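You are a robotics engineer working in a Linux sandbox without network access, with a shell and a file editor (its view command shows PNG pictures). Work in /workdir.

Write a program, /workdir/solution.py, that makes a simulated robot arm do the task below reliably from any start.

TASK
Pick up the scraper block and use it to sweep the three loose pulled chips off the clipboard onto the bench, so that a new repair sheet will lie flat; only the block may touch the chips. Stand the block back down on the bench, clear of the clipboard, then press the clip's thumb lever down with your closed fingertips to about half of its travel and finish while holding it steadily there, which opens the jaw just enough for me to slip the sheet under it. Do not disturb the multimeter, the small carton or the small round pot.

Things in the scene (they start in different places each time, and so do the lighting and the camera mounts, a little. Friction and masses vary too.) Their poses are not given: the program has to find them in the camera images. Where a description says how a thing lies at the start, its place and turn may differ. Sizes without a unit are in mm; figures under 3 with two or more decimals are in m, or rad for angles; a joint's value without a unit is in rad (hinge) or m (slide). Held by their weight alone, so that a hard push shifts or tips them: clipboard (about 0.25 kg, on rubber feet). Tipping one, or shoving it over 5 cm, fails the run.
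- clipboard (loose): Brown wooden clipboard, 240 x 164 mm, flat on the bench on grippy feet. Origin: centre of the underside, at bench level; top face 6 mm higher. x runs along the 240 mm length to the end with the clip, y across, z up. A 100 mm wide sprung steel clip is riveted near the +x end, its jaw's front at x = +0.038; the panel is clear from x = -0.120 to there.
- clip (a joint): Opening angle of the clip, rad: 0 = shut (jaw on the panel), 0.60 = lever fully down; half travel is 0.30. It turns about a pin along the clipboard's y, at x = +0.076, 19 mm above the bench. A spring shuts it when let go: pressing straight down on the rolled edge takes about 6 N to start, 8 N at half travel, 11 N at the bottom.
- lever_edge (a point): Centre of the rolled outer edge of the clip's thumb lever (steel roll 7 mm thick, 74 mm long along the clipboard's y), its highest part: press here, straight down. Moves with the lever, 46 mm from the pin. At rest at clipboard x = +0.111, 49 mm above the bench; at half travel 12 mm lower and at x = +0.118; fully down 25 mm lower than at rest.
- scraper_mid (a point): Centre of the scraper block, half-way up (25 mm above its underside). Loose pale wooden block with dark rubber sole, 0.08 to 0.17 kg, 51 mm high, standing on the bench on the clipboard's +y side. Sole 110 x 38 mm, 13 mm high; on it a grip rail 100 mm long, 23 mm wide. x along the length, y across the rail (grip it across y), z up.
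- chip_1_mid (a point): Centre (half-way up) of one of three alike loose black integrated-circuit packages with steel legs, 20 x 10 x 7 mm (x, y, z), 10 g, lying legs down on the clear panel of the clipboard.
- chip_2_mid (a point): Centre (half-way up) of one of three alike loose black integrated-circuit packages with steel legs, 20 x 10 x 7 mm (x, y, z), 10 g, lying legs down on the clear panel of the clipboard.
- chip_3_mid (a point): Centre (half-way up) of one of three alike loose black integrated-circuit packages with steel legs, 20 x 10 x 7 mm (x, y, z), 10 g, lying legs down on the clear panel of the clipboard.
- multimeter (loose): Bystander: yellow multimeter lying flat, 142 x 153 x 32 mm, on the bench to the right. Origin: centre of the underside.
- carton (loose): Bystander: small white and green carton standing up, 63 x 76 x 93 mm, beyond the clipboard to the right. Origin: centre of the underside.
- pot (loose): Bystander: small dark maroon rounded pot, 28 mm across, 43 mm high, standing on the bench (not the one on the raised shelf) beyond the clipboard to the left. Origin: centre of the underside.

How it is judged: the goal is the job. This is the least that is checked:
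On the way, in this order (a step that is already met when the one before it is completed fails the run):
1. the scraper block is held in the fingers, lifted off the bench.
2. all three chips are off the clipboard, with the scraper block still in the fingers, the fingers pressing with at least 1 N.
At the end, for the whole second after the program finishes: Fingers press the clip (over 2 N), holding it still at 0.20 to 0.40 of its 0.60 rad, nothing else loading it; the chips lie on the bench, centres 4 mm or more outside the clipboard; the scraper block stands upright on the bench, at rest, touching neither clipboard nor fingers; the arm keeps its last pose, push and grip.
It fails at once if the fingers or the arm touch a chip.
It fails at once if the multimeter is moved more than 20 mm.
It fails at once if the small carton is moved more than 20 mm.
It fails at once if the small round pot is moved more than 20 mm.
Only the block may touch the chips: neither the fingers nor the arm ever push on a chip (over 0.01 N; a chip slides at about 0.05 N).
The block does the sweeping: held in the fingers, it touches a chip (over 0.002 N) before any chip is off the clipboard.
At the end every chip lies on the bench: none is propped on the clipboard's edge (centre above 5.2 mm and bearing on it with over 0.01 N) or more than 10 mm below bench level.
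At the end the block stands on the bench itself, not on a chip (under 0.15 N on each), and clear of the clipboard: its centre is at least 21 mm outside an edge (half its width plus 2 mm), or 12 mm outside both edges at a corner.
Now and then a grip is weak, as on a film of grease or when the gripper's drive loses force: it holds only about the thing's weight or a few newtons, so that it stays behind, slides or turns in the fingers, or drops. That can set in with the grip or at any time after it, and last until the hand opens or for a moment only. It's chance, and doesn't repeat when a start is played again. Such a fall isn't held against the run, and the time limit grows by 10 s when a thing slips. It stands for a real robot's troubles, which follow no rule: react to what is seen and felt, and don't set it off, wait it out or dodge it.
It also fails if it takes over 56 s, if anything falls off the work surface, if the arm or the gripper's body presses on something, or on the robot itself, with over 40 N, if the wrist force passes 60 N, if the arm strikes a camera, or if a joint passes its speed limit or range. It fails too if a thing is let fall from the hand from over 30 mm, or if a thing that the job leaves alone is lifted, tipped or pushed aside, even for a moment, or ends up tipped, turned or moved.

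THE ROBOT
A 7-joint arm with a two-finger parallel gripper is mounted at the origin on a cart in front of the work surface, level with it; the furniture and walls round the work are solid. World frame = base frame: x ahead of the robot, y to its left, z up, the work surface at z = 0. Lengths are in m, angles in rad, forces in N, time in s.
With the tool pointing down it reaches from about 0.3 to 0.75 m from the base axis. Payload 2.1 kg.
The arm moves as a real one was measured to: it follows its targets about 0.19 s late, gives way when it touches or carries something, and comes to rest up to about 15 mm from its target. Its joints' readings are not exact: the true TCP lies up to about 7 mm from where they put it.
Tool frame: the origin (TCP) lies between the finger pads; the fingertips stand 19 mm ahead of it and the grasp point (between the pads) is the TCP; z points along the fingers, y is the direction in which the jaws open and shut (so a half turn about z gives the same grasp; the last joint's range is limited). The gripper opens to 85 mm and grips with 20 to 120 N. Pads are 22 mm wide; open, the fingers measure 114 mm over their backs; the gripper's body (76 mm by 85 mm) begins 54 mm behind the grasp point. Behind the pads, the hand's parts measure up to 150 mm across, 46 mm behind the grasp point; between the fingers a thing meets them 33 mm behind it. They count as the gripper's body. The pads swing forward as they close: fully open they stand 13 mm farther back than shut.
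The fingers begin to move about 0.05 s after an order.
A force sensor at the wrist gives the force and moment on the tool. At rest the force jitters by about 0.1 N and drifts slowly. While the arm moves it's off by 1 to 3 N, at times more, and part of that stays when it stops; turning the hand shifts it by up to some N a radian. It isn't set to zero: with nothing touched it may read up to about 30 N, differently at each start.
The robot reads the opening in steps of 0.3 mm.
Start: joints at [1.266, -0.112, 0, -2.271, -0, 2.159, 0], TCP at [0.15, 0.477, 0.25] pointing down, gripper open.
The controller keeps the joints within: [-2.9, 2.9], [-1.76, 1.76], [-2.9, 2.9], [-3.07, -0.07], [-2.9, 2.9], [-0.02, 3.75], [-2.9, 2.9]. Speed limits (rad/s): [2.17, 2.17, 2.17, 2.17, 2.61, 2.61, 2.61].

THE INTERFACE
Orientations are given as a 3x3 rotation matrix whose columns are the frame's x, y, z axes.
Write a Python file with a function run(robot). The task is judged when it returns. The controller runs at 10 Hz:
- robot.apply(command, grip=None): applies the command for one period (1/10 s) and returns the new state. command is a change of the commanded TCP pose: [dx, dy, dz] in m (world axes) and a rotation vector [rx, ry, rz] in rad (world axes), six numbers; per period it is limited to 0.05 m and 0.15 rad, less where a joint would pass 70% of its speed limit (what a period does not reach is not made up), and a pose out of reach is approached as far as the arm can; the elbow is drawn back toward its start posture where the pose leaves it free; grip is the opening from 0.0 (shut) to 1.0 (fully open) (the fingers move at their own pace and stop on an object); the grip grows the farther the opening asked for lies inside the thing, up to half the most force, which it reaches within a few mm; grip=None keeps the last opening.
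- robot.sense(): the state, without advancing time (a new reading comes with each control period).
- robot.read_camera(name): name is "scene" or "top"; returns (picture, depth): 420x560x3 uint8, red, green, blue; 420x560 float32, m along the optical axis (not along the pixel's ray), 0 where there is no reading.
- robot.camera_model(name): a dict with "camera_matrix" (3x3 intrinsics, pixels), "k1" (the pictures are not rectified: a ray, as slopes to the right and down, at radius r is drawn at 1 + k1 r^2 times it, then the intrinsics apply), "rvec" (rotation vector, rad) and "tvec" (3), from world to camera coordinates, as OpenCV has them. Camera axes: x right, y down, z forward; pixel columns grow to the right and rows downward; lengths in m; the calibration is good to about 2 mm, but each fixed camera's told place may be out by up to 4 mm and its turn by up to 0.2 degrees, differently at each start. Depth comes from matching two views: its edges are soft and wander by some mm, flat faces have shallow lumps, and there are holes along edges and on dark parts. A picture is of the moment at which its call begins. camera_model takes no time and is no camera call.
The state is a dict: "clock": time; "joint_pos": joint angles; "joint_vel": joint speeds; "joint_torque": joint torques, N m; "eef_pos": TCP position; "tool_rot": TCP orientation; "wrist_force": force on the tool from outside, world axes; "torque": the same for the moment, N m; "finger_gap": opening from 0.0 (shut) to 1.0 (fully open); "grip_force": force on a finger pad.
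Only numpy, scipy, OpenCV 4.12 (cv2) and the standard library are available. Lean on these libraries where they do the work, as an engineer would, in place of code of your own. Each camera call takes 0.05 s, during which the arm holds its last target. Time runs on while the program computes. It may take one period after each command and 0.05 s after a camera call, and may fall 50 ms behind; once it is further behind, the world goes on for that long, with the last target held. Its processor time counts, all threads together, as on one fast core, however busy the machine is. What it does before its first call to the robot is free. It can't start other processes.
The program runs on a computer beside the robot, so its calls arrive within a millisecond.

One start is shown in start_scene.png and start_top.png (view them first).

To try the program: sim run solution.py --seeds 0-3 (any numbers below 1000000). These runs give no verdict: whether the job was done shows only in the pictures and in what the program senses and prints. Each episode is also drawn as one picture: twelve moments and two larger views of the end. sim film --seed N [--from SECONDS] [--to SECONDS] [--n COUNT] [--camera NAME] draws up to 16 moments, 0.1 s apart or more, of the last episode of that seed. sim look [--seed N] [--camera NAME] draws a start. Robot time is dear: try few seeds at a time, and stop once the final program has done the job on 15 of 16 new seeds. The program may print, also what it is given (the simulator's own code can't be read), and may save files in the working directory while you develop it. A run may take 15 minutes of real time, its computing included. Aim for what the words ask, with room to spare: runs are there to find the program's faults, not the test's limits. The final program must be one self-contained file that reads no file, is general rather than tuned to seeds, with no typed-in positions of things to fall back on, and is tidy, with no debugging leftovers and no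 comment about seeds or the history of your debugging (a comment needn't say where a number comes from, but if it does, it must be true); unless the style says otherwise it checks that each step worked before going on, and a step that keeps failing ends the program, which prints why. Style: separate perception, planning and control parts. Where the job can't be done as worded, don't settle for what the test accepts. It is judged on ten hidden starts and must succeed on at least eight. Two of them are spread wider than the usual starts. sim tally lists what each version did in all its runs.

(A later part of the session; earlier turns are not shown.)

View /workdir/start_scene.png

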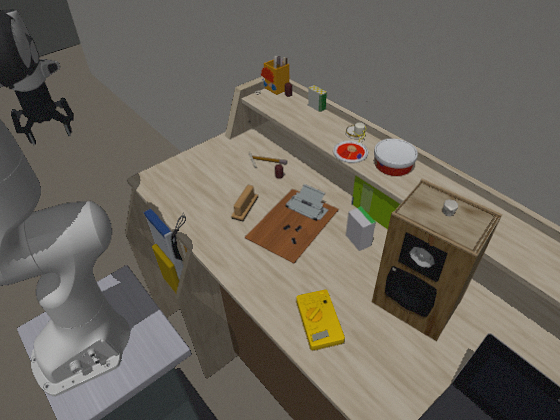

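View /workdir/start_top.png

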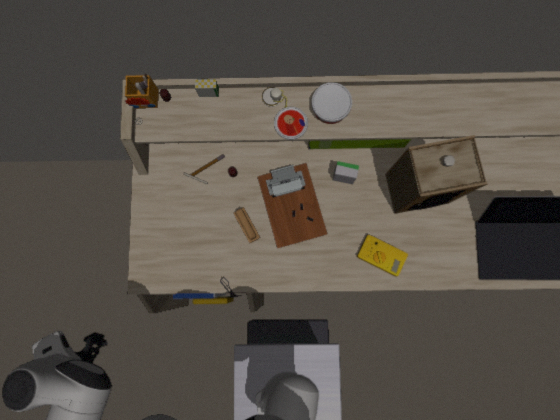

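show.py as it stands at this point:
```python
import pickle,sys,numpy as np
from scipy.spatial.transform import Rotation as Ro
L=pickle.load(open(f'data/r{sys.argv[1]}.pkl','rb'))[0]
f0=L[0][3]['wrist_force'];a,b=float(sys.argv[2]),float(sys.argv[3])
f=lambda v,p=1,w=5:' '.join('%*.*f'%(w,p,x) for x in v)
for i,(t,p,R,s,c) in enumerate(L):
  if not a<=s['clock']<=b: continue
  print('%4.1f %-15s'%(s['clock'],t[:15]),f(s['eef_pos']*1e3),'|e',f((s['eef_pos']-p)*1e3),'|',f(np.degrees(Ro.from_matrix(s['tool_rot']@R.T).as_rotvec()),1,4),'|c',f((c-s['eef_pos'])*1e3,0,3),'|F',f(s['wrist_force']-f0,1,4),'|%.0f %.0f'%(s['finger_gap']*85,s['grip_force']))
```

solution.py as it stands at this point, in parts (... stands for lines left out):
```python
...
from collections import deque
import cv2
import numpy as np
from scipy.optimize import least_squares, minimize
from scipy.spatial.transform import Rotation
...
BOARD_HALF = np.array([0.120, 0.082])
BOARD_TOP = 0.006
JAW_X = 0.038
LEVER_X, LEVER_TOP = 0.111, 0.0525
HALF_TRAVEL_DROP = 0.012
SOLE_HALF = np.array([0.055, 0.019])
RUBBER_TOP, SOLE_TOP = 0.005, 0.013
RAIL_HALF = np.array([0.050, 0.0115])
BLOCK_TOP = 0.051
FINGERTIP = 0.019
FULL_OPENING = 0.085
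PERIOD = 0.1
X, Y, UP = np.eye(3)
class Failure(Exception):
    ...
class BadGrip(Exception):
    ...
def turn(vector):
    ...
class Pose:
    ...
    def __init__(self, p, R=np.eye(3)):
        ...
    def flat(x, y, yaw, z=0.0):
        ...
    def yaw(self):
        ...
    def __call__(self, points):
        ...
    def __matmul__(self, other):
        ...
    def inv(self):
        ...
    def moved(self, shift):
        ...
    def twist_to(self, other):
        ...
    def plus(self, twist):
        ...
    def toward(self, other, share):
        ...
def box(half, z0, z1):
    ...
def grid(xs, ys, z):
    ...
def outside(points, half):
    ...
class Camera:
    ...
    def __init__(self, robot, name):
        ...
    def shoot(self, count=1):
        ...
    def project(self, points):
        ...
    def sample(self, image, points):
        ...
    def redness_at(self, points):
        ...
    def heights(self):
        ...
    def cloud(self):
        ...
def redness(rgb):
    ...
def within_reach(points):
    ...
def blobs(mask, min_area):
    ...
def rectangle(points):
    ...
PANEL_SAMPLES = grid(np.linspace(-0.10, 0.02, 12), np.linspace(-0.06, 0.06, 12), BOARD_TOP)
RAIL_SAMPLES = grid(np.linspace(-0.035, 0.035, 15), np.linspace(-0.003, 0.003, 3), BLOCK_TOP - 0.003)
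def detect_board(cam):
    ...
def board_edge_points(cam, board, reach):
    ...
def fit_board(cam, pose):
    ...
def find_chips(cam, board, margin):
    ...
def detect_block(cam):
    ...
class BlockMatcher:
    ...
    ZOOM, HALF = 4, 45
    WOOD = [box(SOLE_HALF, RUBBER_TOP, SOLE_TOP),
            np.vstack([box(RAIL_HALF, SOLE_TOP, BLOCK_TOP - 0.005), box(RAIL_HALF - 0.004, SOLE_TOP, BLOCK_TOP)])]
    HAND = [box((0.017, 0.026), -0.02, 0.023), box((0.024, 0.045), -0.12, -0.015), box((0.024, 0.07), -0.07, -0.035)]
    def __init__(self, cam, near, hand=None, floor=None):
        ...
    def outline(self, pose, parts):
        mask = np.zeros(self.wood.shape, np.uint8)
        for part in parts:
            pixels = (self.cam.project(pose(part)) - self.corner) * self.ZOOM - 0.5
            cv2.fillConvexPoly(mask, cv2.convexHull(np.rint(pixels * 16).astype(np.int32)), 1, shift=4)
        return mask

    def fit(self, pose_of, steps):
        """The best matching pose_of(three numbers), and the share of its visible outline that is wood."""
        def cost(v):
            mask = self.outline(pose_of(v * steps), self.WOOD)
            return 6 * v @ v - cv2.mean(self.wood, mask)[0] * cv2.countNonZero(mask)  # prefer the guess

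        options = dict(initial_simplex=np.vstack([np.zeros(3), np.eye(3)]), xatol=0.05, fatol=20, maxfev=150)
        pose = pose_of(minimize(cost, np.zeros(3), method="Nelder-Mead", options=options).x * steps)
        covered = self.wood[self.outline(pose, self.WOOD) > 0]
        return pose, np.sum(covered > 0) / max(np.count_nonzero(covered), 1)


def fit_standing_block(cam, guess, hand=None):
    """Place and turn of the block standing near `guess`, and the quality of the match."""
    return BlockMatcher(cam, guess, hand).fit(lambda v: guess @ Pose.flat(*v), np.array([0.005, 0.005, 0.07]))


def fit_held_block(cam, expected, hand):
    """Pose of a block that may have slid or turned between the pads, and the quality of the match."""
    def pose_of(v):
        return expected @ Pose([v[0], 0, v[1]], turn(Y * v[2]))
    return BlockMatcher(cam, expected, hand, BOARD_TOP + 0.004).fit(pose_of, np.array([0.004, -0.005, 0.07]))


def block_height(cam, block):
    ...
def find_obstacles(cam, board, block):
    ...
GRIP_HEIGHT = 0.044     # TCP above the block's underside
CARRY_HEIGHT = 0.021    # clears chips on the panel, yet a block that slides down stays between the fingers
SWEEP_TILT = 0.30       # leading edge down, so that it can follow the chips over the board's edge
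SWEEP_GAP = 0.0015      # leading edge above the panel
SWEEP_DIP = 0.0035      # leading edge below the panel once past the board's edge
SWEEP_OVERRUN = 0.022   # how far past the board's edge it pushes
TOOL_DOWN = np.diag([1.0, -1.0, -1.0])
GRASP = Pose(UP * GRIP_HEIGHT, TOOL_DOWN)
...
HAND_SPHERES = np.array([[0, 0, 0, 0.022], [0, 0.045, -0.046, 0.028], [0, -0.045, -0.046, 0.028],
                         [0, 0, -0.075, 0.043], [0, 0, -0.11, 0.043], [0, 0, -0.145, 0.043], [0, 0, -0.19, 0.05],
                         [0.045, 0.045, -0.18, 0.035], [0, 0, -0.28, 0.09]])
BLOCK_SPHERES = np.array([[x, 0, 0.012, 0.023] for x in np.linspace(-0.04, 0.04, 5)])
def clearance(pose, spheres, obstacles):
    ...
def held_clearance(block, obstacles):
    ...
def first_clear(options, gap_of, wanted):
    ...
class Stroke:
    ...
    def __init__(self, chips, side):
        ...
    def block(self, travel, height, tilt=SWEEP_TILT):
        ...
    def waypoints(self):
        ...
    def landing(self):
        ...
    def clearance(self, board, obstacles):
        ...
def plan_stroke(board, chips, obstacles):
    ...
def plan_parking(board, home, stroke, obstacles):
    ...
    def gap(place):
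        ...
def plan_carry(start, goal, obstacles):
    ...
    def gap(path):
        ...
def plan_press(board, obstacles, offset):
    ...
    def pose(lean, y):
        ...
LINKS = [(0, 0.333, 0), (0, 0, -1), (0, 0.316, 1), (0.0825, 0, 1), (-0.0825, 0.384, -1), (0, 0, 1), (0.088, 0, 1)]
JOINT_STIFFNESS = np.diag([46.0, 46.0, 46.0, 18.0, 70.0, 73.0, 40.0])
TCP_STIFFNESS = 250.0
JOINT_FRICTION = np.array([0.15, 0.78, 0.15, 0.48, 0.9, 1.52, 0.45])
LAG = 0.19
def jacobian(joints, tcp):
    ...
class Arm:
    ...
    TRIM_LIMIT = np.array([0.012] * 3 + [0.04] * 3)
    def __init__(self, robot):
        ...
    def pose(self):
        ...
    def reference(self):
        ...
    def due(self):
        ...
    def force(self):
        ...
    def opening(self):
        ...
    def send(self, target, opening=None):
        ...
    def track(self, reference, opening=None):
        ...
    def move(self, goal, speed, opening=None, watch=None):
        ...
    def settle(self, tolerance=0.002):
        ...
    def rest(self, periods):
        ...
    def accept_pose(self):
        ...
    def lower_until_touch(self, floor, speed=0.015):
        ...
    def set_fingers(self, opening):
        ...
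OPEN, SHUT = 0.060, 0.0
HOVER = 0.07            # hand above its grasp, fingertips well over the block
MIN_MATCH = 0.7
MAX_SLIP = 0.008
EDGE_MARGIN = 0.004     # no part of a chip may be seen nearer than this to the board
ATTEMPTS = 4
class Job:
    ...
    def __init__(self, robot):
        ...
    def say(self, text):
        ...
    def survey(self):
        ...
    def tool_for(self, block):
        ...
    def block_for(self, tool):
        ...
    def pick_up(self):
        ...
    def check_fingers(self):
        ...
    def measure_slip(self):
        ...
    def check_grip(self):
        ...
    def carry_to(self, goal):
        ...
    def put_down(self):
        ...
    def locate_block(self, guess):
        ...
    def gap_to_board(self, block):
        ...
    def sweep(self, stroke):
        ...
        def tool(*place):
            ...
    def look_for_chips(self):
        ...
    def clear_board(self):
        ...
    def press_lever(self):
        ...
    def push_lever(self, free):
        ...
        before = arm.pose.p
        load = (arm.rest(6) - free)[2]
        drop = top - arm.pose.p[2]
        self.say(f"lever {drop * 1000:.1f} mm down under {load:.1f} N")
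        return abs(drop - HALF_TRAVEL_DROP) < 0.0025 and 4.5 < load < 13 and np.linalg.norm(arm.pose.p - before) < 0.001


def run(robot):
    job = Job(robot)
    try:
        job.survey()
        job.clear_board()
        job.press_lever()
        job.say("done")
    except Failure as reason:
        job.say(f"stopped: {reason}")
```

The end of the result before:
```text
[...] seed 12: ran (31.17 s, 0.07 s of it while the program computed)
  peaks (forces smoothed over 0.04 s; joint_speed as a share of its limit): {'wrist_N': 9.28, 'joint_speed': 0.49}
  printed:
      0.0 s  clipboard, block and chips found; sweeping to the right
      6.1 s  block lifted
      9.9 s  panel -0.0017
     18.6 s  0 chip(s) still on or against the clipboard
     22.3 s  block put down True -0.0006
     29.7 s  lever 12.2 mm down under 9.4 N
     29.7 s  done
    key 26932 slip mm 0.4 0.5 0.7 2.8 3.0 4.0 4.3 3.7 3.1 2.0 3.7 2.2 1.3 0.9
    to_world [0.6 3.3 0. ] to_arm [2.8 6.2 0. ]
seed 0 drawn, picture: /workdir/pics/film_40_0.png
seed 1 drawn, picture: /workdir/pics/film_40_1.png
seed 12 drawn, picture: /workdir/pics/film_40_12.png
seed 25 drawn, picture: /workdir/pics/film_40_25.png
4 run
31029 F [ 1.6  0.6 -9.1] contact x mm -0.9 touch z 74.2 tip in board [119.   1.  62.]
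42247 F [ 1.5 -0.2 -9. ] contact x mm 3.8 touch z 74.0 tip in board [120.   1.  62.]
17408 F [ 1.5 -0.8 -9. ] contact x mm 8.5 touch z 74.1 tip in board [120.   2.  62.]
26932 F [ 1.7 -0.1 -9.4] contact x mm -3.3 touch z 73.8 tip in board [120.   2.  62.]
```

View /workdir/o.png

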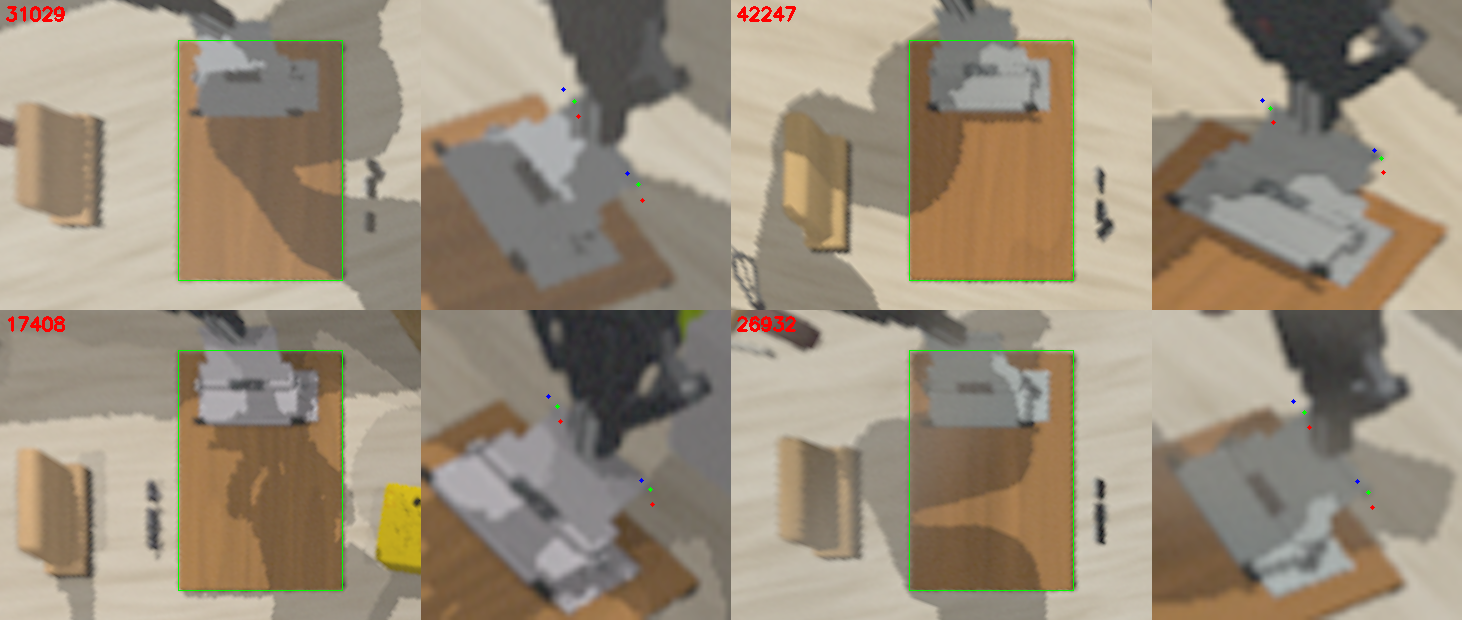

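```bash
cd /workdir; python3 - <<'E'
s=open('solution.py').read()
def rep(a,b):
    global s
    assert s.count(a)==1,a
    s=s.replace(a,b)
a=s.index("    def fit(self, pose_of");b=s.index("def fit_standing_block")
s=s[:a]+'''    def fit(self, pose_of, steps, may_be_wood=()):
        """The best matching pose_of(three numbers), and the share of its visible outline that is wood."""
        wood_only = np.maximum(self.wood, 0)

        def total(image, mask):
            return cv2.mean(image, mask)[0] * cv2.countNonZero(mask)

        def cost(v):
            pose = pose_of(v * steps)
            mask = self.outline(pose, self.WOOD)
            score = total(self.wood, mask) + total(wood_only, self.outline(pose, may_be_wood) & ~mask)
            return 6 * v @ v - score  # among equal matches, the one nearest the guess

        options = dict(initial_simplex=np.vstack([np.zeros(3), np.eye(3)]), xatol=0.1, fatol=20, maxfev=120)
        pose = pose_of(minimize(cost, np.zeros(3), method="Nelder-Mead", options=options).x * steps)
        covered = self.wood[self.outline(pose, self.WOOD) > 0]
        return pose, np.sum(covered > 0) / max(np.count_nonzero(covered), 1)


'''+s[b:]
rep('''    return BlockMatcher(cam, expected, hand, BOARD_TOP + 0.004).fit(pose_of, np.array([0.004, -0.005, 0.07]))''',
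'''    rubber = box(SOLE_HALF, -0.002, RUBBER_TOP)  # blurred into the brown panel it has the colour of the wood
    return BlockMatcher(cam, expected, hand, BOARD_TOP + 0.004).fit(pose_of, np.array([0.004, -0.006, 0.07]), [rubber])''')
open('solution.py','w').write(s)
d=open('dev.py').read()
d=d.replace("def run(robot):\n",'''class Loose:
    """test rig: lets the fingers go slack at a chosen time, hiding that from the program"""
    def __init__(s,r,t0,dur): s.r=r;s.t0=t0;s.dur=dur;s.g=None;s.done=False;s.on=False;s.t=0;s.hide=0
    def __getattr__(s,n): return getattr(s.r,n)
    def apply(s,c,g=None):
        if g is not None: s.g=g
        if not s.done and not s.on and s.t>=s.t0 and s.g==0: s.on=True;s.t0=s.t;print('RIG slack at',s.t)
        if s.on and (s.g>0 or s.t>s.t0+s.dur): s.on=False;s.done=True;s.hide=s.t+.35*(s.g==0)
        st=dict(s.r.apply(c,.285 if s.on else s.g));s.t=st['clock']
        if s.on or s.t<s.hide: st['finger_gap']=.26;st['grip_force']=59.
        return st
def run(robot):
    key=int(abs(robot.camera_model('top')["tvec"][0])*1e8)%100000
    if key in globals().get('RIG',{}): robot=Loose(robot,*RIG[key])
''')
open('dev.py','w').write(d)
E
echo "RIG={31029:(6.7,99),42247:(5.2,99),26932:(13.0,99),17408:(7.8,.25)}" > patch.py
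sim run dev.py --seeds 0,1,25,12 | tee last.txt; python3 endv.py $(awk '/key/{print $2}' last.txt)
```

View /workdir/o.png

```text
seed 0: ran (15.27 s, 0.07 s of it while the program computed)
  peaks (forces smoothed over 0.04 s; joint_speed as a share of its limit): {'wrist_N': 7.15, 'joint_speed': 0.4}
  printed:
      0.0 s  clipboard, block and chips found; sweeping to the right
      6.2 s  block lifted
    RIG slack at 6.775
     10.7 s  panel -0.0063
     10.7 s  gripping anew: the block met the panel -6 mm from the expected height
     13.7 s  stopped: the block does not stand upright where it was let go
    key 31029 slip mm 3.0 2.4 4.6 6.3 6.7 8.0 4.7
    to_world [1.9 0.1 0. ] to_arm [ 3.7  0.2 -0. ]
seed 1: ran (38.68 s, 0.08 s of it while the program computed)
  peaks (forces smoothed over 0.04 s; joint_speed as a share of its limit): {'wrist_N': 9.31, 'joint_speed': 0.34}
  printed:
      0.0 s  clipboard, block and chips found; sweeping to the right
    RIG slack at 5.2833
      6.2 s  gripping anew: the block is 11 mm out of place in the fingers
     10.2 s  block put down False -0.0053
     13.6 s  block lifted
     17.5 s  panel -0.0014
     26.2 s  0 chip(s) still on or against the clipboard
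     29.8 s  block put down True -0.0002
     37.2 s  lever 12.1 mm down under 9.0 N
     37.2 s  done
    key 42247 slip mm 11.6 10.8 4.6 3.6 3.9 2.7 1.6 2.2 3.1 3.6 3.3 3.6 2.8 3.9 3.6 5.3
    to_world [-1.4  3.2  0. ] to_arm [-2.   0.9 -0. ]
seed 25: ran (51.95 s, 0.1 s of it while the program computed)
  peaks (forces smoothed over 0.04 s; joint_speed as a share of its limit): {'wrist_N': 9.27, 'joint_speed': 0.44}
  printed:
      0.0 s  clipboard, block and chips found; sweeping to the left
      6.1 s  block lifted
    RIG slack at 7.85
      9.9 s  panel 0.0129
      9.9 s  gripping anew: the block met the panel +13 mm from the expected height
     12.8 s  block put down True 0.0210
     16.3 s  block lifted
     19.0 s  3 chip(s) still on or against the clipboard
     22.5 s  block put down True 0.0007
     25.9 s  block lifted
     31.1 s  panel -0.0007
     39.5 s  0 chip(s) still on or against the clipboard
     43.1 s  block put down True -0.0000
     50.5 s  lever 12.1 mm down under 8.9 N
     50.5 s  done
    key 17408 slip mm 4.0 6.0 4.2 2.8 2.6 2.4 7.6 5.4 4.2 4.4 3.2 4.6 5.7 7.0 5.3 4.8 5.6 1.8 1.7 4.8 3.5 3.1 3.3 3.6 2.8 3.7 2.2 2.9 4.2 3.5 1.4 1.5
    to_world [0.8 2.8 0. ] to_arm [0.4 7.6 0. ]
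seed 12: ran (38.93 s, 0.08 s of it while the program computed)
  peaks (forces smoothed over 0.04 s; joint_speed as a share of its limit): {'wrist_N': 9.29, 'joint_speed': 0.49}
  printed:
      0.0 s  clipboard, block and chips found; sweeping to the right
      6.1 s  block lifted
      9.9 s  panel -0.0016
    RIG slack at 13.0833
     16.9 s  gripping anew: the block is 9 mm out of place in the fingers
     21.0 s  block put down True -0.0043
     24.4 s  block lifted
     26.5 s  0 chip(s) still on or against the clipboard
     30.0 s  block put down True 0.0010
     37.5 s  lever 12.2 mm down under 9.3 N
     37.5 s  done
    key 26932 slip mm 0.7 0.5 0.4 1.4 1.5 1.9 7.0 6.3 10.3 9.0 4.3 4.3 5.2 4.2 3.5 4.2 4.0
    to_world [0.6 3.3 0. ] to_arm [2.8 6.4 0. ]
seed 0 drawn, picture: /workdir/pics/film_44_0.png
seed 1 drawn, picture: /workdir/pics/film_44_1.png
seed 12 drawn, picture: /workdir/pics/film_44_12.png
seed 25 drawn, picture: /workdir/pics/film_44_25.png
4 run
42247 F [ 1.6 -0.3 -9. ] contact x mm 1.2 touch z 74.0 tip in board [120.   1.  62.]
17408 F [ 1.7 -0.8 -8.9] contact x mm -0.3 touch z 74.1 tip in board [120.   2.  62.]
26932 F [ 1.8 -0.3 -9.3] contact x mm -4.3 touch z 73.8 tip in board [120.   2.  62.]
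```

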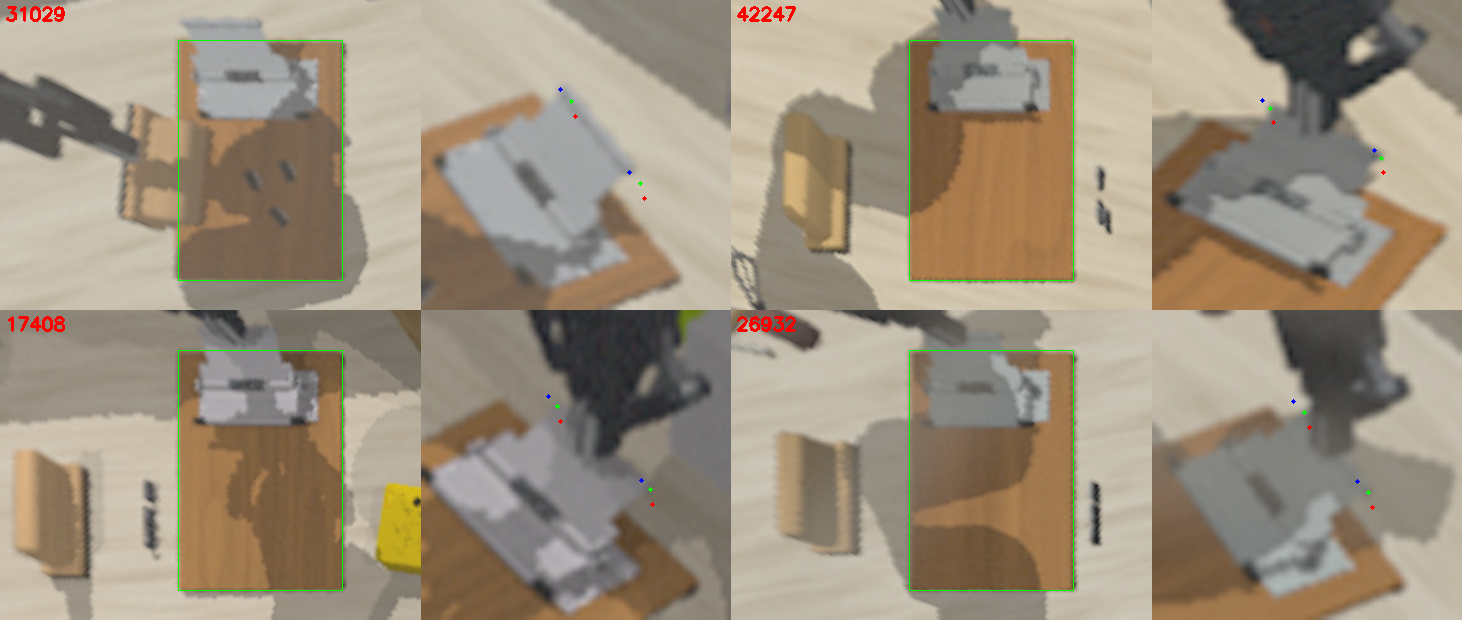

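```bash
cd /workdir; sim film --seed 0 --from 6.6 --to 13.5 --n 16; python3 show.py 31029 6.4 13.8
cat > ex3.py <<'E'
src=open('/workdir/solution.py').read();exec(src)
import pickle
def run(robot):
    j=Job(robot);j.survey();F=[];lab=[0]
    def grab():
        j.cam.shoot();t=j.arm.pose;e=j.block_for(t);F.append((lab[0],j.cam.rgb.clip(0,255).astype(np.uint8),j.cam.depth,e.p,e.R,t.p-j.to_arm,t.R))
    j.check_grip=grab
    j.pick_up();B=j.board
    def at(y,h=.021): return B@Pose([-.04,y,h])
    home=j.block.moved(UP*.021)
    j.carry_to(at(.05));j.carry_to(at(-.085));j.carry_to(at(.06))
    # slack on the panel: the block drops 15 mm
    j.arm.set_fingers(.027);lab[0]=1;j.arm.rest(2);grab();j.arm.set_fingers(0);j.arm.accept_pose();grab();grab()
    j.arm.move(j.arm.reference.moved(UP*.004),.05);lab[0]=2;j.carry_to(home.moved(UP*.004));lab[0]=3;j.arm.set_fingers(.027);j.arm.move(j.arm.reference.moved(-UP*.004),.05);j.arm.rest(3);grab();grab()
    k=int(abs(robot.camera_model('top')["tvec"][0])*1e8)%100000
    c=j.cam;pickle.dump((F,robot.camera_model('scene'),(c.bench_red,c.bench_reddest,c.board_red,c.z_bias)),open(f'/workdir/data/f{k}.pkl','wb'))
E
sim run ex3.py --seeds 0,1,12,24,23,14 | grep seed | head -6
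```

```text
picture: /workdir/pics/part_0_0.png
 6.4 move<carry_t<sw 597.0 141.8  64.5 |e   1.3   0.4  -0.1 |  0.1 -0.0  0.0 |c  -7  -7   3 |F  1.2 -1.1 -1.7 |22 59
 6.5 move<carry_t<sw 595.6 139.5  63.2 |e   0.7  -0.3  -1.4 |  0.1  0.1 -0.3 |c -10 -13   5 |F  1.0 -1.3 -1.7 |22 59
 6.7 move<carry_t<sw 592.8 130.2  61.4 |e   2.6  -0.3  -3.3 |  0.1  0.3 -0.5 |c -12 -13   7 |F  1.6 -1.4 -1.4 |22 59
 6.8 move<carry_t<sw 590.4 122.6  61.0 |e   3.9  -0.8  -3.7 |  0.1  0.2 -0.5 |c -16 -17   8 |F  1.4 -1.4 -1.8 |22 59
 6.9 move<carry_t<sw 586.7 113.5  61.0 |e   3.8  -2.6  -3.6 |  0.1  0.2 -0.6 |c -19 -21   8 |F  2.0 -1.3  0.4 |22 59
 7.0 move<carry_t<sw 580.9  99.1  64.3 |e   7.3   1.1  -0.4 |  0.2 -0.2 -0.1 |c -20 -19   4 |F  2.2 -1.1  0.6 |22 59
 7.1 move<carry_t<sw 576.2  90.2  66.2 |e   7.8   2.7   1.5 |  0.3 -0.3  0.1 |c -22 -24   2 |F  2.0  1.2  2.8 |22 59
 7.2 move<carry_t<sw 572.0  80.4  67.9 |e   8.4   2.2   3.2 |  0.3 -0.6  0.1 |c -25 -27  -0 |F  4.4  2.0  0.3 |22 59
 7.4 move<carry_t<sw 563.7  63.5  70.3 |e  10.1   4.9   5.6 |  0.3 -0.7  0.5 |c -22 -22  -3 |F  2.3 -0.8 -0.1 |22 59
 7.5 move<carry_t<sw 558.2  53.2  70.5 |e   9.6   4.4   5.8 |  0.3 -0.7  0.4 |c -22 -22  -3 |F  3.3  2.4  2.7 |22 59
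 7.6 move<carry_t<sw 553.1  44.4  70.8 |e   8.6   3.6   6.1 |  0.2 -0.8  0.4 |c -21 -21  -3 |F  2.9  2.6  6.5 |22 59
 7.7 move<carry_t<sw 544.2  29.6  69.5 |e   6.6   2.5   4.8 |  0.1 -0.4  0.3 |c -15 -11  -2 |F  0.6 -1.6 -0.5 |22 59
 7.8 move<carry_t<sw 538.2  21.4  66.1 |e   3.4  -0.5   1.5 |  0.1 -0.0 -0.0 |c -10  -5   1 |F  1.3 -1.8 -0.7 |22 59
 7.9 settle<carry_t< 534.6  16.8  63.9 |e   1.4  -1.9  -0.8 |  0.0  0.2 -0.2 |c  -7   0   3 |F  1.0 -1.5  0.1 |22 59
 8.0 settle<carry_t< 533.0  15.4  63.2 |e   0.6  -1.6  -1.5 |  0.0  0.2 -0.2 |c  -5   3   5 |F  1.2 -2.1 -0.4 |22 59
 8.1 settle<carry_t< 532.7  15.7  63.7 |e   0.3  -1.3  -1.0 |  0.1  0.1 -0.2 |c  -4   2   5 |F  1.1 -1.7 -0.1 |22 59
 8.3 rest<check_g<ca 533.3  16.8  65.1 |e   0.9  -0.2   0.4 |  0.1 -0.0 -0.1 |c  -5   1   3 |F  1.5 -1.7 -0.1 |22 59
 8.4 move<sweep<clea 533.5  17.6  65.7 |e   1.1   0.6   1.0 |  0.1 -0.1  0.0 |c  -5  -0   2 |F  1.4 -1.8  0.0 |22 59
 8.5 move<sweep<clea 533.4  17.8  65.5 |e   1.1   1.1   0.8 | -0.3  0.0 -0.0 |c  -6  -2   2 |F  1.3 -1.2 -0.1 |22 59
 8.6 move<sweep<clea 533.4  17.8  64.8 |e   1.2   1.5   0.1 |  0.2 -0.2 -0.2 |c  -6  -4   2 |F  1.6 -1.8 -0.4 |22 59
 8.7 move<sweep<clea 533.1  17.1  63.8 |e   1.4   2.3  -0.8 |  0.2 -0.1 -0.3 |c  -7  -6   4 |F  2.1 -1.1  0.3 |22 59
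 8.8 move<sweep<clea 532.2  14.3  63.1 |e   1.2   1.6  -1.5 |  0.2  0.1 -0.3 |c  -7  -6   5 |F  1.5 -1.1 -1.2 |22 59
 8.9 move<sweep<clea 531.1  10.1  63.0 |e   0.8  -0.1  -1.6 |  0.0  0.3 -0.3 |c  -7  -4   5 |F  0.9 -1.9  0.4 |22 59
 9.0 move<sweep<clea 530.0   5.8  63.3 |e   0.4  -2.0  -1.1 | -0.2  0.4 -0.2 |c  -6  -1   5 |F  1.2 -2.2  0.5 |22 59
 9.1 move<sweep<clea 529.3   2.0  63.9 |e   0.3  -3.8  -0.5 | -0.5  0.3 -0.2 |c  -5   3   4 |F  1.4 -2.3  0.4 |22 59
 9.2 settle<sweep<cl 528.8  -0.6  64.2 |e   0.3  -5.0  -0.2 | -0.8  0.1 -0.2 |c  -5   6   4 |F  1.0 -2.5 -0.5 |22 59
 9.3 settle<sweep<cl 528.5  -0.9  64.2 |e   0.1  -4.7  -0.2 | -0.8  0.1 -0.1 |c  -5   6   4 |F  1.4 -2.1 -0.0 |22 59
 9.4 lower_u<sweep<c 528.5   0.9  64.3 |e   0.1  -3.0  -0.1 | -0.6  0.0 -0.1 |c  -1   5  -4 |F  1.4 -1.7  0.3 |22 59
 9.5 lower_u<sweep<c 528.6   3.3  64.4 |e   0.2  -0.6   0.2 | -0.4 -0.0  0.0 |c   0   2  -5 |F  1.5 -1.5 -0.3 |22 59
 9.6 lower_u<sweep<c 528.5   4.9  64.2 |e   0.1   1.0   1.5 | -0.3  0.0  0.1 |c   2   0  -6 |F  1.9 -1.6  0.3 |22 59
 9.7 lower_u<sweep<c 528.1   5.4  63.3 |e  -0.3   1.5   2.1 | -0.3  0.1  0.1 |c   3  -1  -7 |F  1.2 -1.7 -0.3 |22 59
 9.8 lower_u<sweep<c 527.8   4.8  61.9 |e  -0.5   1.0   2.2 | -0.3  0.1  0.0 |c   3  -1  -8 |F  1.7 -1.8  0.0 |22 59
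 9.9 lower_u<sweep<c 527.7   4.0  60.0 |e  -0.7   0.1   1.8 | -0.3  0.1  0.0 |c   3   0  -8 |F  1.4 -1.6 -0.2 |22 59
10.0 lower_u<sweep<c 527.4   3.5  58.0 |e  -0.9  -0.4   1.3 | -0.3  0.1 -0.0 |c   4   1  -7 |F  1.2 -1.4 -0.7 |22 59
10.1 lower_u<sweep<c 527.2   3.4  56.1 |e  -1.1  -0.4   0.9 | -0.3  0.1 -0.0 |c   4   1  -7 |F  1.5 -1.4 -0.3 |22 59
10.2 lower_u<sweep<c 527.1   3.7  54.4 |e  -1.3  -0.2   0.7 | -0.3  0.1  0.0 |c   4   1  -6 |F  1.0 -1.4  0.1 |22 59
10.3 lower_u<sweep<c 527.0   4.0  52.9 |e  -1.4   0.1   0.7 | -0.3  0.1  0.0 |c   4   1  -6 |F  1.5 -1.7  0.1 |22 59
10.4 lower_u<sweep<c 526.9   4.1  51.5 |e  -1.5   0.3   0.8 | -0.3  0.1  0.0 |c   5   1  -7 |F  1.5 -1.6  0.1 |22 59
10.5 lower_u<sweep<c 526.8   4.1  50.1 |e  -1.6   0.2   0.9 | -0.2  0.1  0.0 |c   5   1  -7 |F  1.4 -1.7  0.2 |22 59
10.6 lower_u<sweep<c 526.7   4.0  48.6 |e  -1.7   0.1   0.9 | -0.2  0.1  0.0 |c   5   1  -7 |F  1.6 -1.9  0.1 |22 59
10.7 lower_u<sweep<c 526.7   3.8  47.1 |e  -1.7  -0.0   0.9 | -0.2  0.1  0.0 |c   5   1  -7 |F  1.5 -1.9  0.2 |22 59
10.8 move<put_dow<cl 527.0   3.9  46.4 |e   0.3   0.0  -0.7 |  0.0 -0.0  0.0 |c   0   1   2 |F  0.3 -2.1  2.7 |22 59
10.9 move<put_dow<cl 527.3   3.8  46.6 |e   0.6  -0.1  -0.5 | -0.0 -0.1  0.2 |c  -3   2   4 |F  1.0 -2.0  0.6 |22 59
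11.0 move<put_dow<cl 527.4   4.0  47.0 |e   0.6  -0.5  -0.4 | -0.1 -0.1  0.5 |c  -4   4   5 |F  1.4 -2.3  0.1 |22 59
11.1 move<put_dow<cl 527.3   4.4  47.6 |e   0.0  -1.6  -0.6 | -0.1 -0.0  0.7 |c  -3   6   5 |F  1.1 -2.6  0.1 |22 59
11.2 move<put_dow<cl 527.0   6.3  48.6 |e  -0.9  -1.6  -0.7 | -0.0  0.0  0.7 |c   1   7   6 |F  1.4 -2.0 -0.0 |22 59
11.3 move<put_dow<cl 527.2  10.1  49.8 |e  -1.4  -0.1  -0.7 |  0.1 -0.2  0.6 |c   2   6   7 |F  0.2 -2.4 -0.1 |22 59
11.4 move<put_dow<cl 528.8  15.8  51.5 |e  -0.5   3.4  -0.2 |  0.6 -0.5  0.6 |c   1   1   6 |F  1.3 -2.4 -1.6 |22 59
11.5 move<put_dow<cl 530.0  20.4  53.9 |e   0.2   6.2   1.2 |  1.1 -0.5  0.6 |c  -0  -4   2 |F  1.3 -1.3 -0.6 |22 59
11.6 lower_u<put_dow 531.2  22.3  56.0 |e   1.0   6.7   2.6 |  1.4 -0.6  0.5 |c   2  -6  -7 |F  1.2 -1.3  0.4 |22 59
11.7 lower_u<put_dow 532.1  21.5  56.4 |e   1.7   5.5   2.8 |  1.1 -0.8  0.4 |c   1  -6  -9 |F  1.8 -1.7  0.8 |22 59
11.8 lower_u<put_dow 531.1  19.5  54.4 |e   0.8   3.5   2.4 |  0.7 -0.6  0.3 |c   2  -4  -9 |F  0.9 -1.9  0.2 |22 59
11.9 lower_u<put_dow 529.9  17.6  51.9 |e  -0.5   1.6   1.3 |  0.5 -0.3  0.2 |c   4  -2  -8 |F  1.5 -1.6  1.4 |22 59
12.0 lower_u<put_dow 530.5  17.5  51.8 |e   0.1   1.5   2.8 |  0.4 -0.4  0.2 |c   3  -2  -9 |F  0.3 -1.3  3.7 |22 59
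12.1 set_fin<put_dow 530.5  17.3  51.6 |e   0.0  -0.2  -0.2 | -0.1  0.0 -0.0 |c   3   1  -3 |F  1.8 -2.2  0.3 |30 0
12.2 set_fin<put_dow 530.1  17.2  50.8 |e  -0.4  -0.3  -0.9 | -0.1  0.1 -0.0 |c   3   1  -2 |F  1.1 -2.1 -0.4 |45 0
12.3 set_fin<put_dow 530.3  17.2  50.9 |e  -0.2  -0.3  -0.9 | -0.1  0.1 -0.0 |c   3   1  -0 |F  1.4 -2.2 -0.5 |59 0
12.4 set_fin<put_dow 530.3  17.2  50.9 |e  -0.2  -0.3  -0.9 | -0.1  0.1 -0.0 |c   2   1   1 |F  1.2 -1.7 -0.5 |60 0
12.5 set_fin<put_dow 530.3  17.2  50.9 |e  -0.2  -0.3  -0.9 | -0.1  0.1 -0.0 |c   1   1   3 |F  1.2 -1.7 -0.3 |60 0
12.6 move<put_dow<cl 530.3  17.2  50.9 |e  -0.2  -0.3  -0.9 | -0.0  0.1 -0.0 |c  -3   1   7 |F  1.3 -1.7 -0.3 |60 0
12.7 move<put_dow<cl 530.6  17.1  51.4 |e   0.1  -0.3  -0.6 | -0.0  0.0 -0.0 |c  -5   1  12 |F  1.1 -1.8 -0.5 |60 0
12.8 move<put_dow<cl 531.3  17.2  53.4 |e   0.8  -0.3  -0.9 |  0.0 -0.1 -0.0 |c  -7   1  18 |F  1.4 -1.9 -0.8 |60 0
12.9 move<put_dow<cl 531.4  17.5  57.8 |e   0.9   0.0  -2.0 |  0.0 -0.1 -0.0 |c  -7   1  23 |F  1.5 -2.2 -0.8 |60 0
13.0 move<put_dow<cl 531.4  18.0  65.2 |e   0.9   0.6  -2.7 |  0.1 -0.1 -0.0 |c  -7  -0  26 |F  1.7 -2.5 -0.7 |60 0
13.1 move<put_dow<cl 531.3  18.5  75.0 |e   0.8   1.0  -2.5 |  0.2 -0.1  0.0 |c  -7  -1  27 |F  1.1 -1.8  0.3 |60 0
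13.2 move<put_dow<cl 531.2  18.9  86.2 |e   0.7   1.4  -1.7 |  0.2 -0.1  0.1 |c  -7  -1  25 |F  1.2 -1.9 -0.2 |60 0
13.3 move<put_dow<cl 531.0  19.1  97.4 |e   0.5   1.6  -0.7 |  0.3 -0.1  0.2 |c  -6  -2  22 |F  1.9 -2.2 -0.0 |60 0
13.4 move<put_dow<cl 530.9  19.1 107.6 |e   0.4   1.6   0.1 |  0.3 -0.2  0.3 |c  -3  -2  17 |F  1.5 -1.0  0.8 |60 0
13.5 move<put_dow<cl 531.6  18.9 116.0 |e   1.1   1.5   1.0 |  0.3 -0.3  0.3 |c  -3  -2  11 |F  1.0 -1.2  0.0 |60 0
13.6 settle<put_dow< 532.6  18.7 121.7 |e   2.2   1.2   1.6 |  0.3 -0.4  0.2 |c  -4  -1   4 |F  1.0 -1.7  0.1 |60 0
13.7 settle<put_dow< 533.1  18.5 123.7 |e   2.6   1.0   1.9 |  0.2 -0.5  0.2 |c  -5  -1   0 |F  1.2 -1.8  0.3 |60 0
seed 0: ran (16.8 s)
seed 1: ran (16.26 s, 0.16 s of it while the program computed)
seed 12: ran (16.5 s, 0.25 s of it while the program computed)
seed 24: ran (16.35 s, 0.05 s of it while the program computed)
seed 23: ran (16.46 s, 0.06 s of it while the program computed)
seed 14: ran (16.52 s, 0.12 s of it while the program computed)
```

View /workdir/pics/part_0_0.png

```bash
cd /workdir; cat > t9.py <<'E'
from solution import *
import pickle,glob
np.set_printoptions(precision=0,suppress=True,linewidth=250)
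def frames():
  for f in sorted(glob.glob('data/f*.pkl')):
    F,M,(a,b,c_,z)=pickle.load(open(f,'rb'))
    class R:
        def camera_model(s,n): return M
        def read_camera(s,n): return F[0][1],F[0][2]
    c=Camera(R(),'scene');c.bench_red,c.bench_reddest,c.board_red,c.z_bias=a,b,c_,z
    def g():
      for lab,rgb,dep,ep,eR,tp,tR in F:
        c.rgb=rgb.astype(np.float32)+1;c.depth=dep;yield lab,c,Pose(ep,eR),Pose(tp,tR)
    yield f,g()
def vis(c,e,t,floor,rub):
    m=BlockMatcher(c,e,t,floor);seen,q=m.fit(lambda v:e@Pose([v[0],0,v[1]],turn(Y*v[2])),np.array([.004,-.006,.07]),[box(SOLE_HALF,-.002,RUBBER_TOP)]*rub)
    co=box(SOLE_HALF,0,0);s=e.p-c.to_world.p
    return np.linalg.norm(np.cross(seen(co)-e(co),s/np.linalg.norm(s)),axis=1).max()
def dep(c,e,t):
    P=e.inv()(c.cloud()[::1].reshape(-1,3));m=(P[:,0]<-.022)&(P[:,0]>-.065)&(abs(P[:,1])<.02)&(P[:,2]<.085)
    z=np.sort(P[m,2])[::-1];return z[5:25].mean()-.051
if __name__=='__main__':
 for f,g in frames():
  rows=[(lab,*[1e3*x for x in(vis(c,e,t,.01,0),vis(c,e,t,None,0),vis(c,e,t,None,1),dep(c,e,t))]) for lab,c,e,t in g]
  print(f)
  for n,r in zip(('lab','floor','nofloor','nofl+rub','depth'),np.array(rows).T): print('%9s'%n,' '.join('%3.0f'%x for x in r))
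E
python3 t9.py
```

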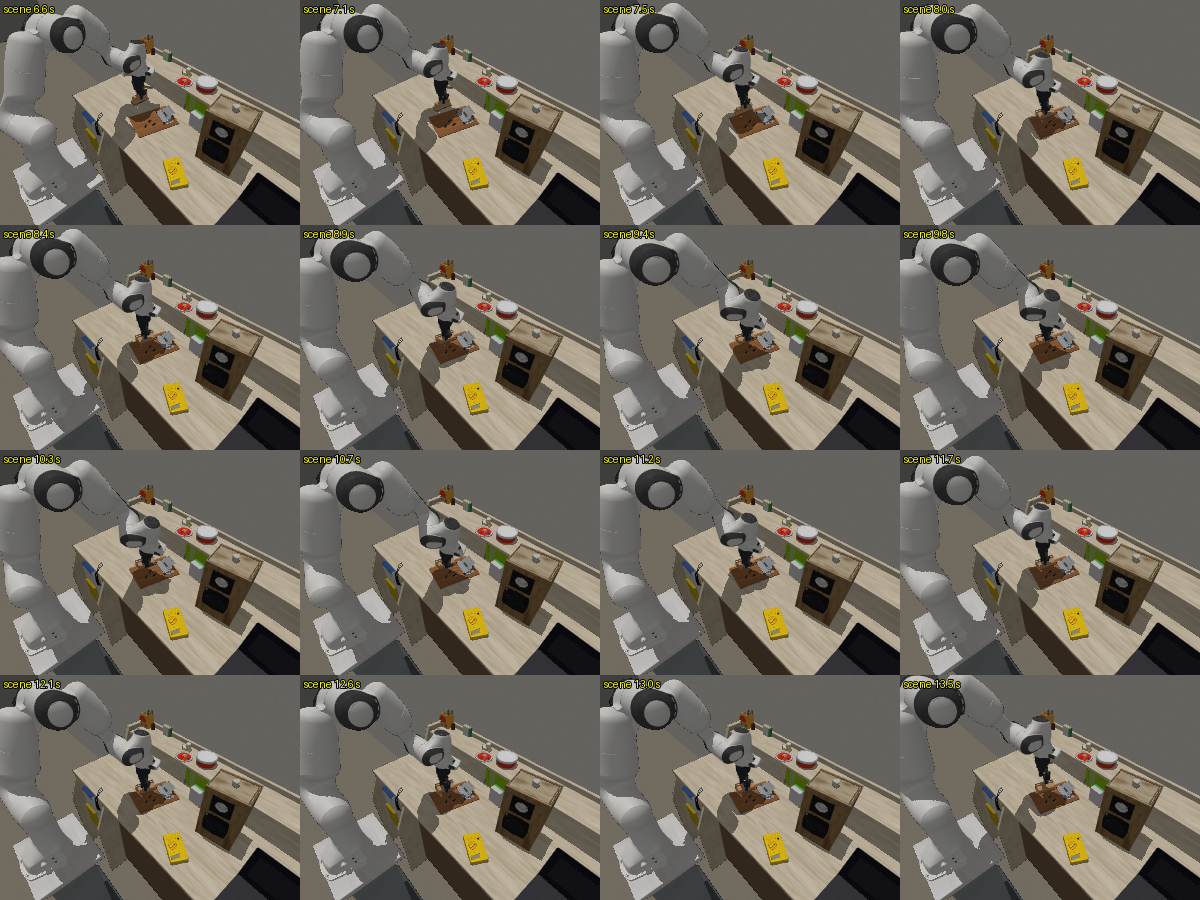

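```text
data/f20531.pkl
      lab   0   0   0   0   0   0   0   0   0   0   0   0   0   0   0   0   1   1   1   2   2   2   2   2   3   3
    floor   3   2   1   1   3   4   4   6   7   4   2   4   4   6   4   3  11  11  12  12  16  12  11  11  13  10
  nofloor   2   1   0   1   3   5   3   5   6   6   4   4   5   7   6   4  19  16  17  17  16  14  13  13  17  17
 nofl+rub   5   3   2   2   1   2   4   2   2   2   3   4   6   3   3   3  13  12  11  14  13  11  11  11  15  15
    depth  -2  -0   1  -2  -3  -1  -0  -2   0  -0  -1  -2  -0  -1  -1  -2 -18 -18 -19 -20 -18 -14 -16 -16 -22 -22
data/f26932.pkl
      lab   0   0   0   0   0   0   0   0   0   0   0   0   0   0   0   0   1   1   1   2   2   2   2   3   3
    floor   1   1   2   3   2   3   2   2   3   3   4   4   2   2   3   3  13  13  12  13  16  12  12  10  14
  nofloor   1   1   2  36   7   5   5   2   2   3   4   4   2   1   4  11  17  17  18  14  23  13  13  18  18
 nofl+rub   1   0   2  16   3   4   2   2   4   5   4   3   4   4   3   5  14  14  13  14  24  13  13  17  18
    depth  -4  -4  -2  -4  -1   1  -1  -1  -2  -3  -2  -1  -2  -1  -1  -1 -16 -15 -16 -14 -20 -20 -19 -28 -28
data/f31029.pkl
      lab   0   0   0   0   0   0   0   0   0   0   0   0   0   0   0   0   1   1   1   2   2   2   2   2   3   3
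    floor   1   1   1   1   5   6   4   6   8   6   4   4   7   6   6   4  15  15  16  17  17  15  16  16  18  15
  nofloor   1   1   1   1   6  10   7   6   8   7   5   5   8   7   9   7  23  22  22  22  22  16  17  17  22  22
 nofl+rub   2   2   2   2   3   5   5   4   5  10   5   5   4   4   5   5  19  19  18  19  18  15  16  14  19  18
    depth   1   1   0  -0  -2   0  -1  -2   0  -1  -1   2  -2  -2  -2  -1 -15 -17 -15 -17 -18 -18 -15 -16 -23 -23
data/f42247.pkl
      lab   0   0   0   0   0   0   0   0   0   0   0   0   0   0   0   0   1   1   1   2   2   2   2   2   3   3
    floor   1   1   2   2   4   3   2   2   4   8   4   4   4   5   2   2  14  14  13  15  16  21  22  22  22  21
  nofloor   0   1   2   1   4   2   2   3   4   6   4   5   4   5   3   2  17  16  14  18  18  22  22  22  22  21
 nofl+rub   4   5   4   3   2   2   2   3   3   4   5   4   4   3   2   1  11  12  11  15  16  19  18  19  19  20
    depth  -2  -3  -2   1  -0  -2  -1  -3  -1  -2  -1   0  -2   2  -2   2 -18 -18 -19 -22 -21 -26 -26 -25 -25 -22
data/f70237.pkl
      lab   0   0   0   0   0   0   0   0   0   0   0   0   0   0   0   0   1   1   1   2   2   2   2   2   3   3
    floor   2   3   2   3   2   3   3   4   4   5   8   7   5   4   3   3  10   9  10  16  18  20  23  22  19  19
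  nofloor   2   2   2   3   1   2   2   4   4   5   8   7   4   4   3   3  12  12  12  17  21  21  23  23  20  22
 nofl+rub   2   2   4   4   4   4   5   7   6   7   8   7   7   6   8   8  11  11  11  15  20  21  22  24  21  21
    depth  -4  -4  -5  -5  -1  -2  -3  -2  -4  -0  -2  -2  -2  -2  -3  -4 -19 -17 -20 -24 -29 -30 -31 -29 -28 -28
data/f81539.pkl
      lab   0   0   0   0   0   0   0   0   0   0   0   0   0   0   0   0   1   1   1   2   2   2   2   2   3   3
    floor   1   1   1   1   5   4   5   4   3   5   3   3   3   3   4   3  15  14  15  16  18  17  15  17  14  14
  nofloor   0   1   1   1   6   6   5   4   2   4   3   3   3   3   4   3  20  19  20  22  21  17  17  17  19  18
 nofl+rub   1   1   1   2   2   4   3   3   2   6   3   3   3   3   1   2  16  16  17  18  18  17  17  17  19  18
    depth  -4  -4  -3  -3  -2  -0  -1  -2   1  -2  -2  -1   0  -1  -2  -2 -17 -18 -21 -21 -23 -22 -22 -25 -29 -29
```

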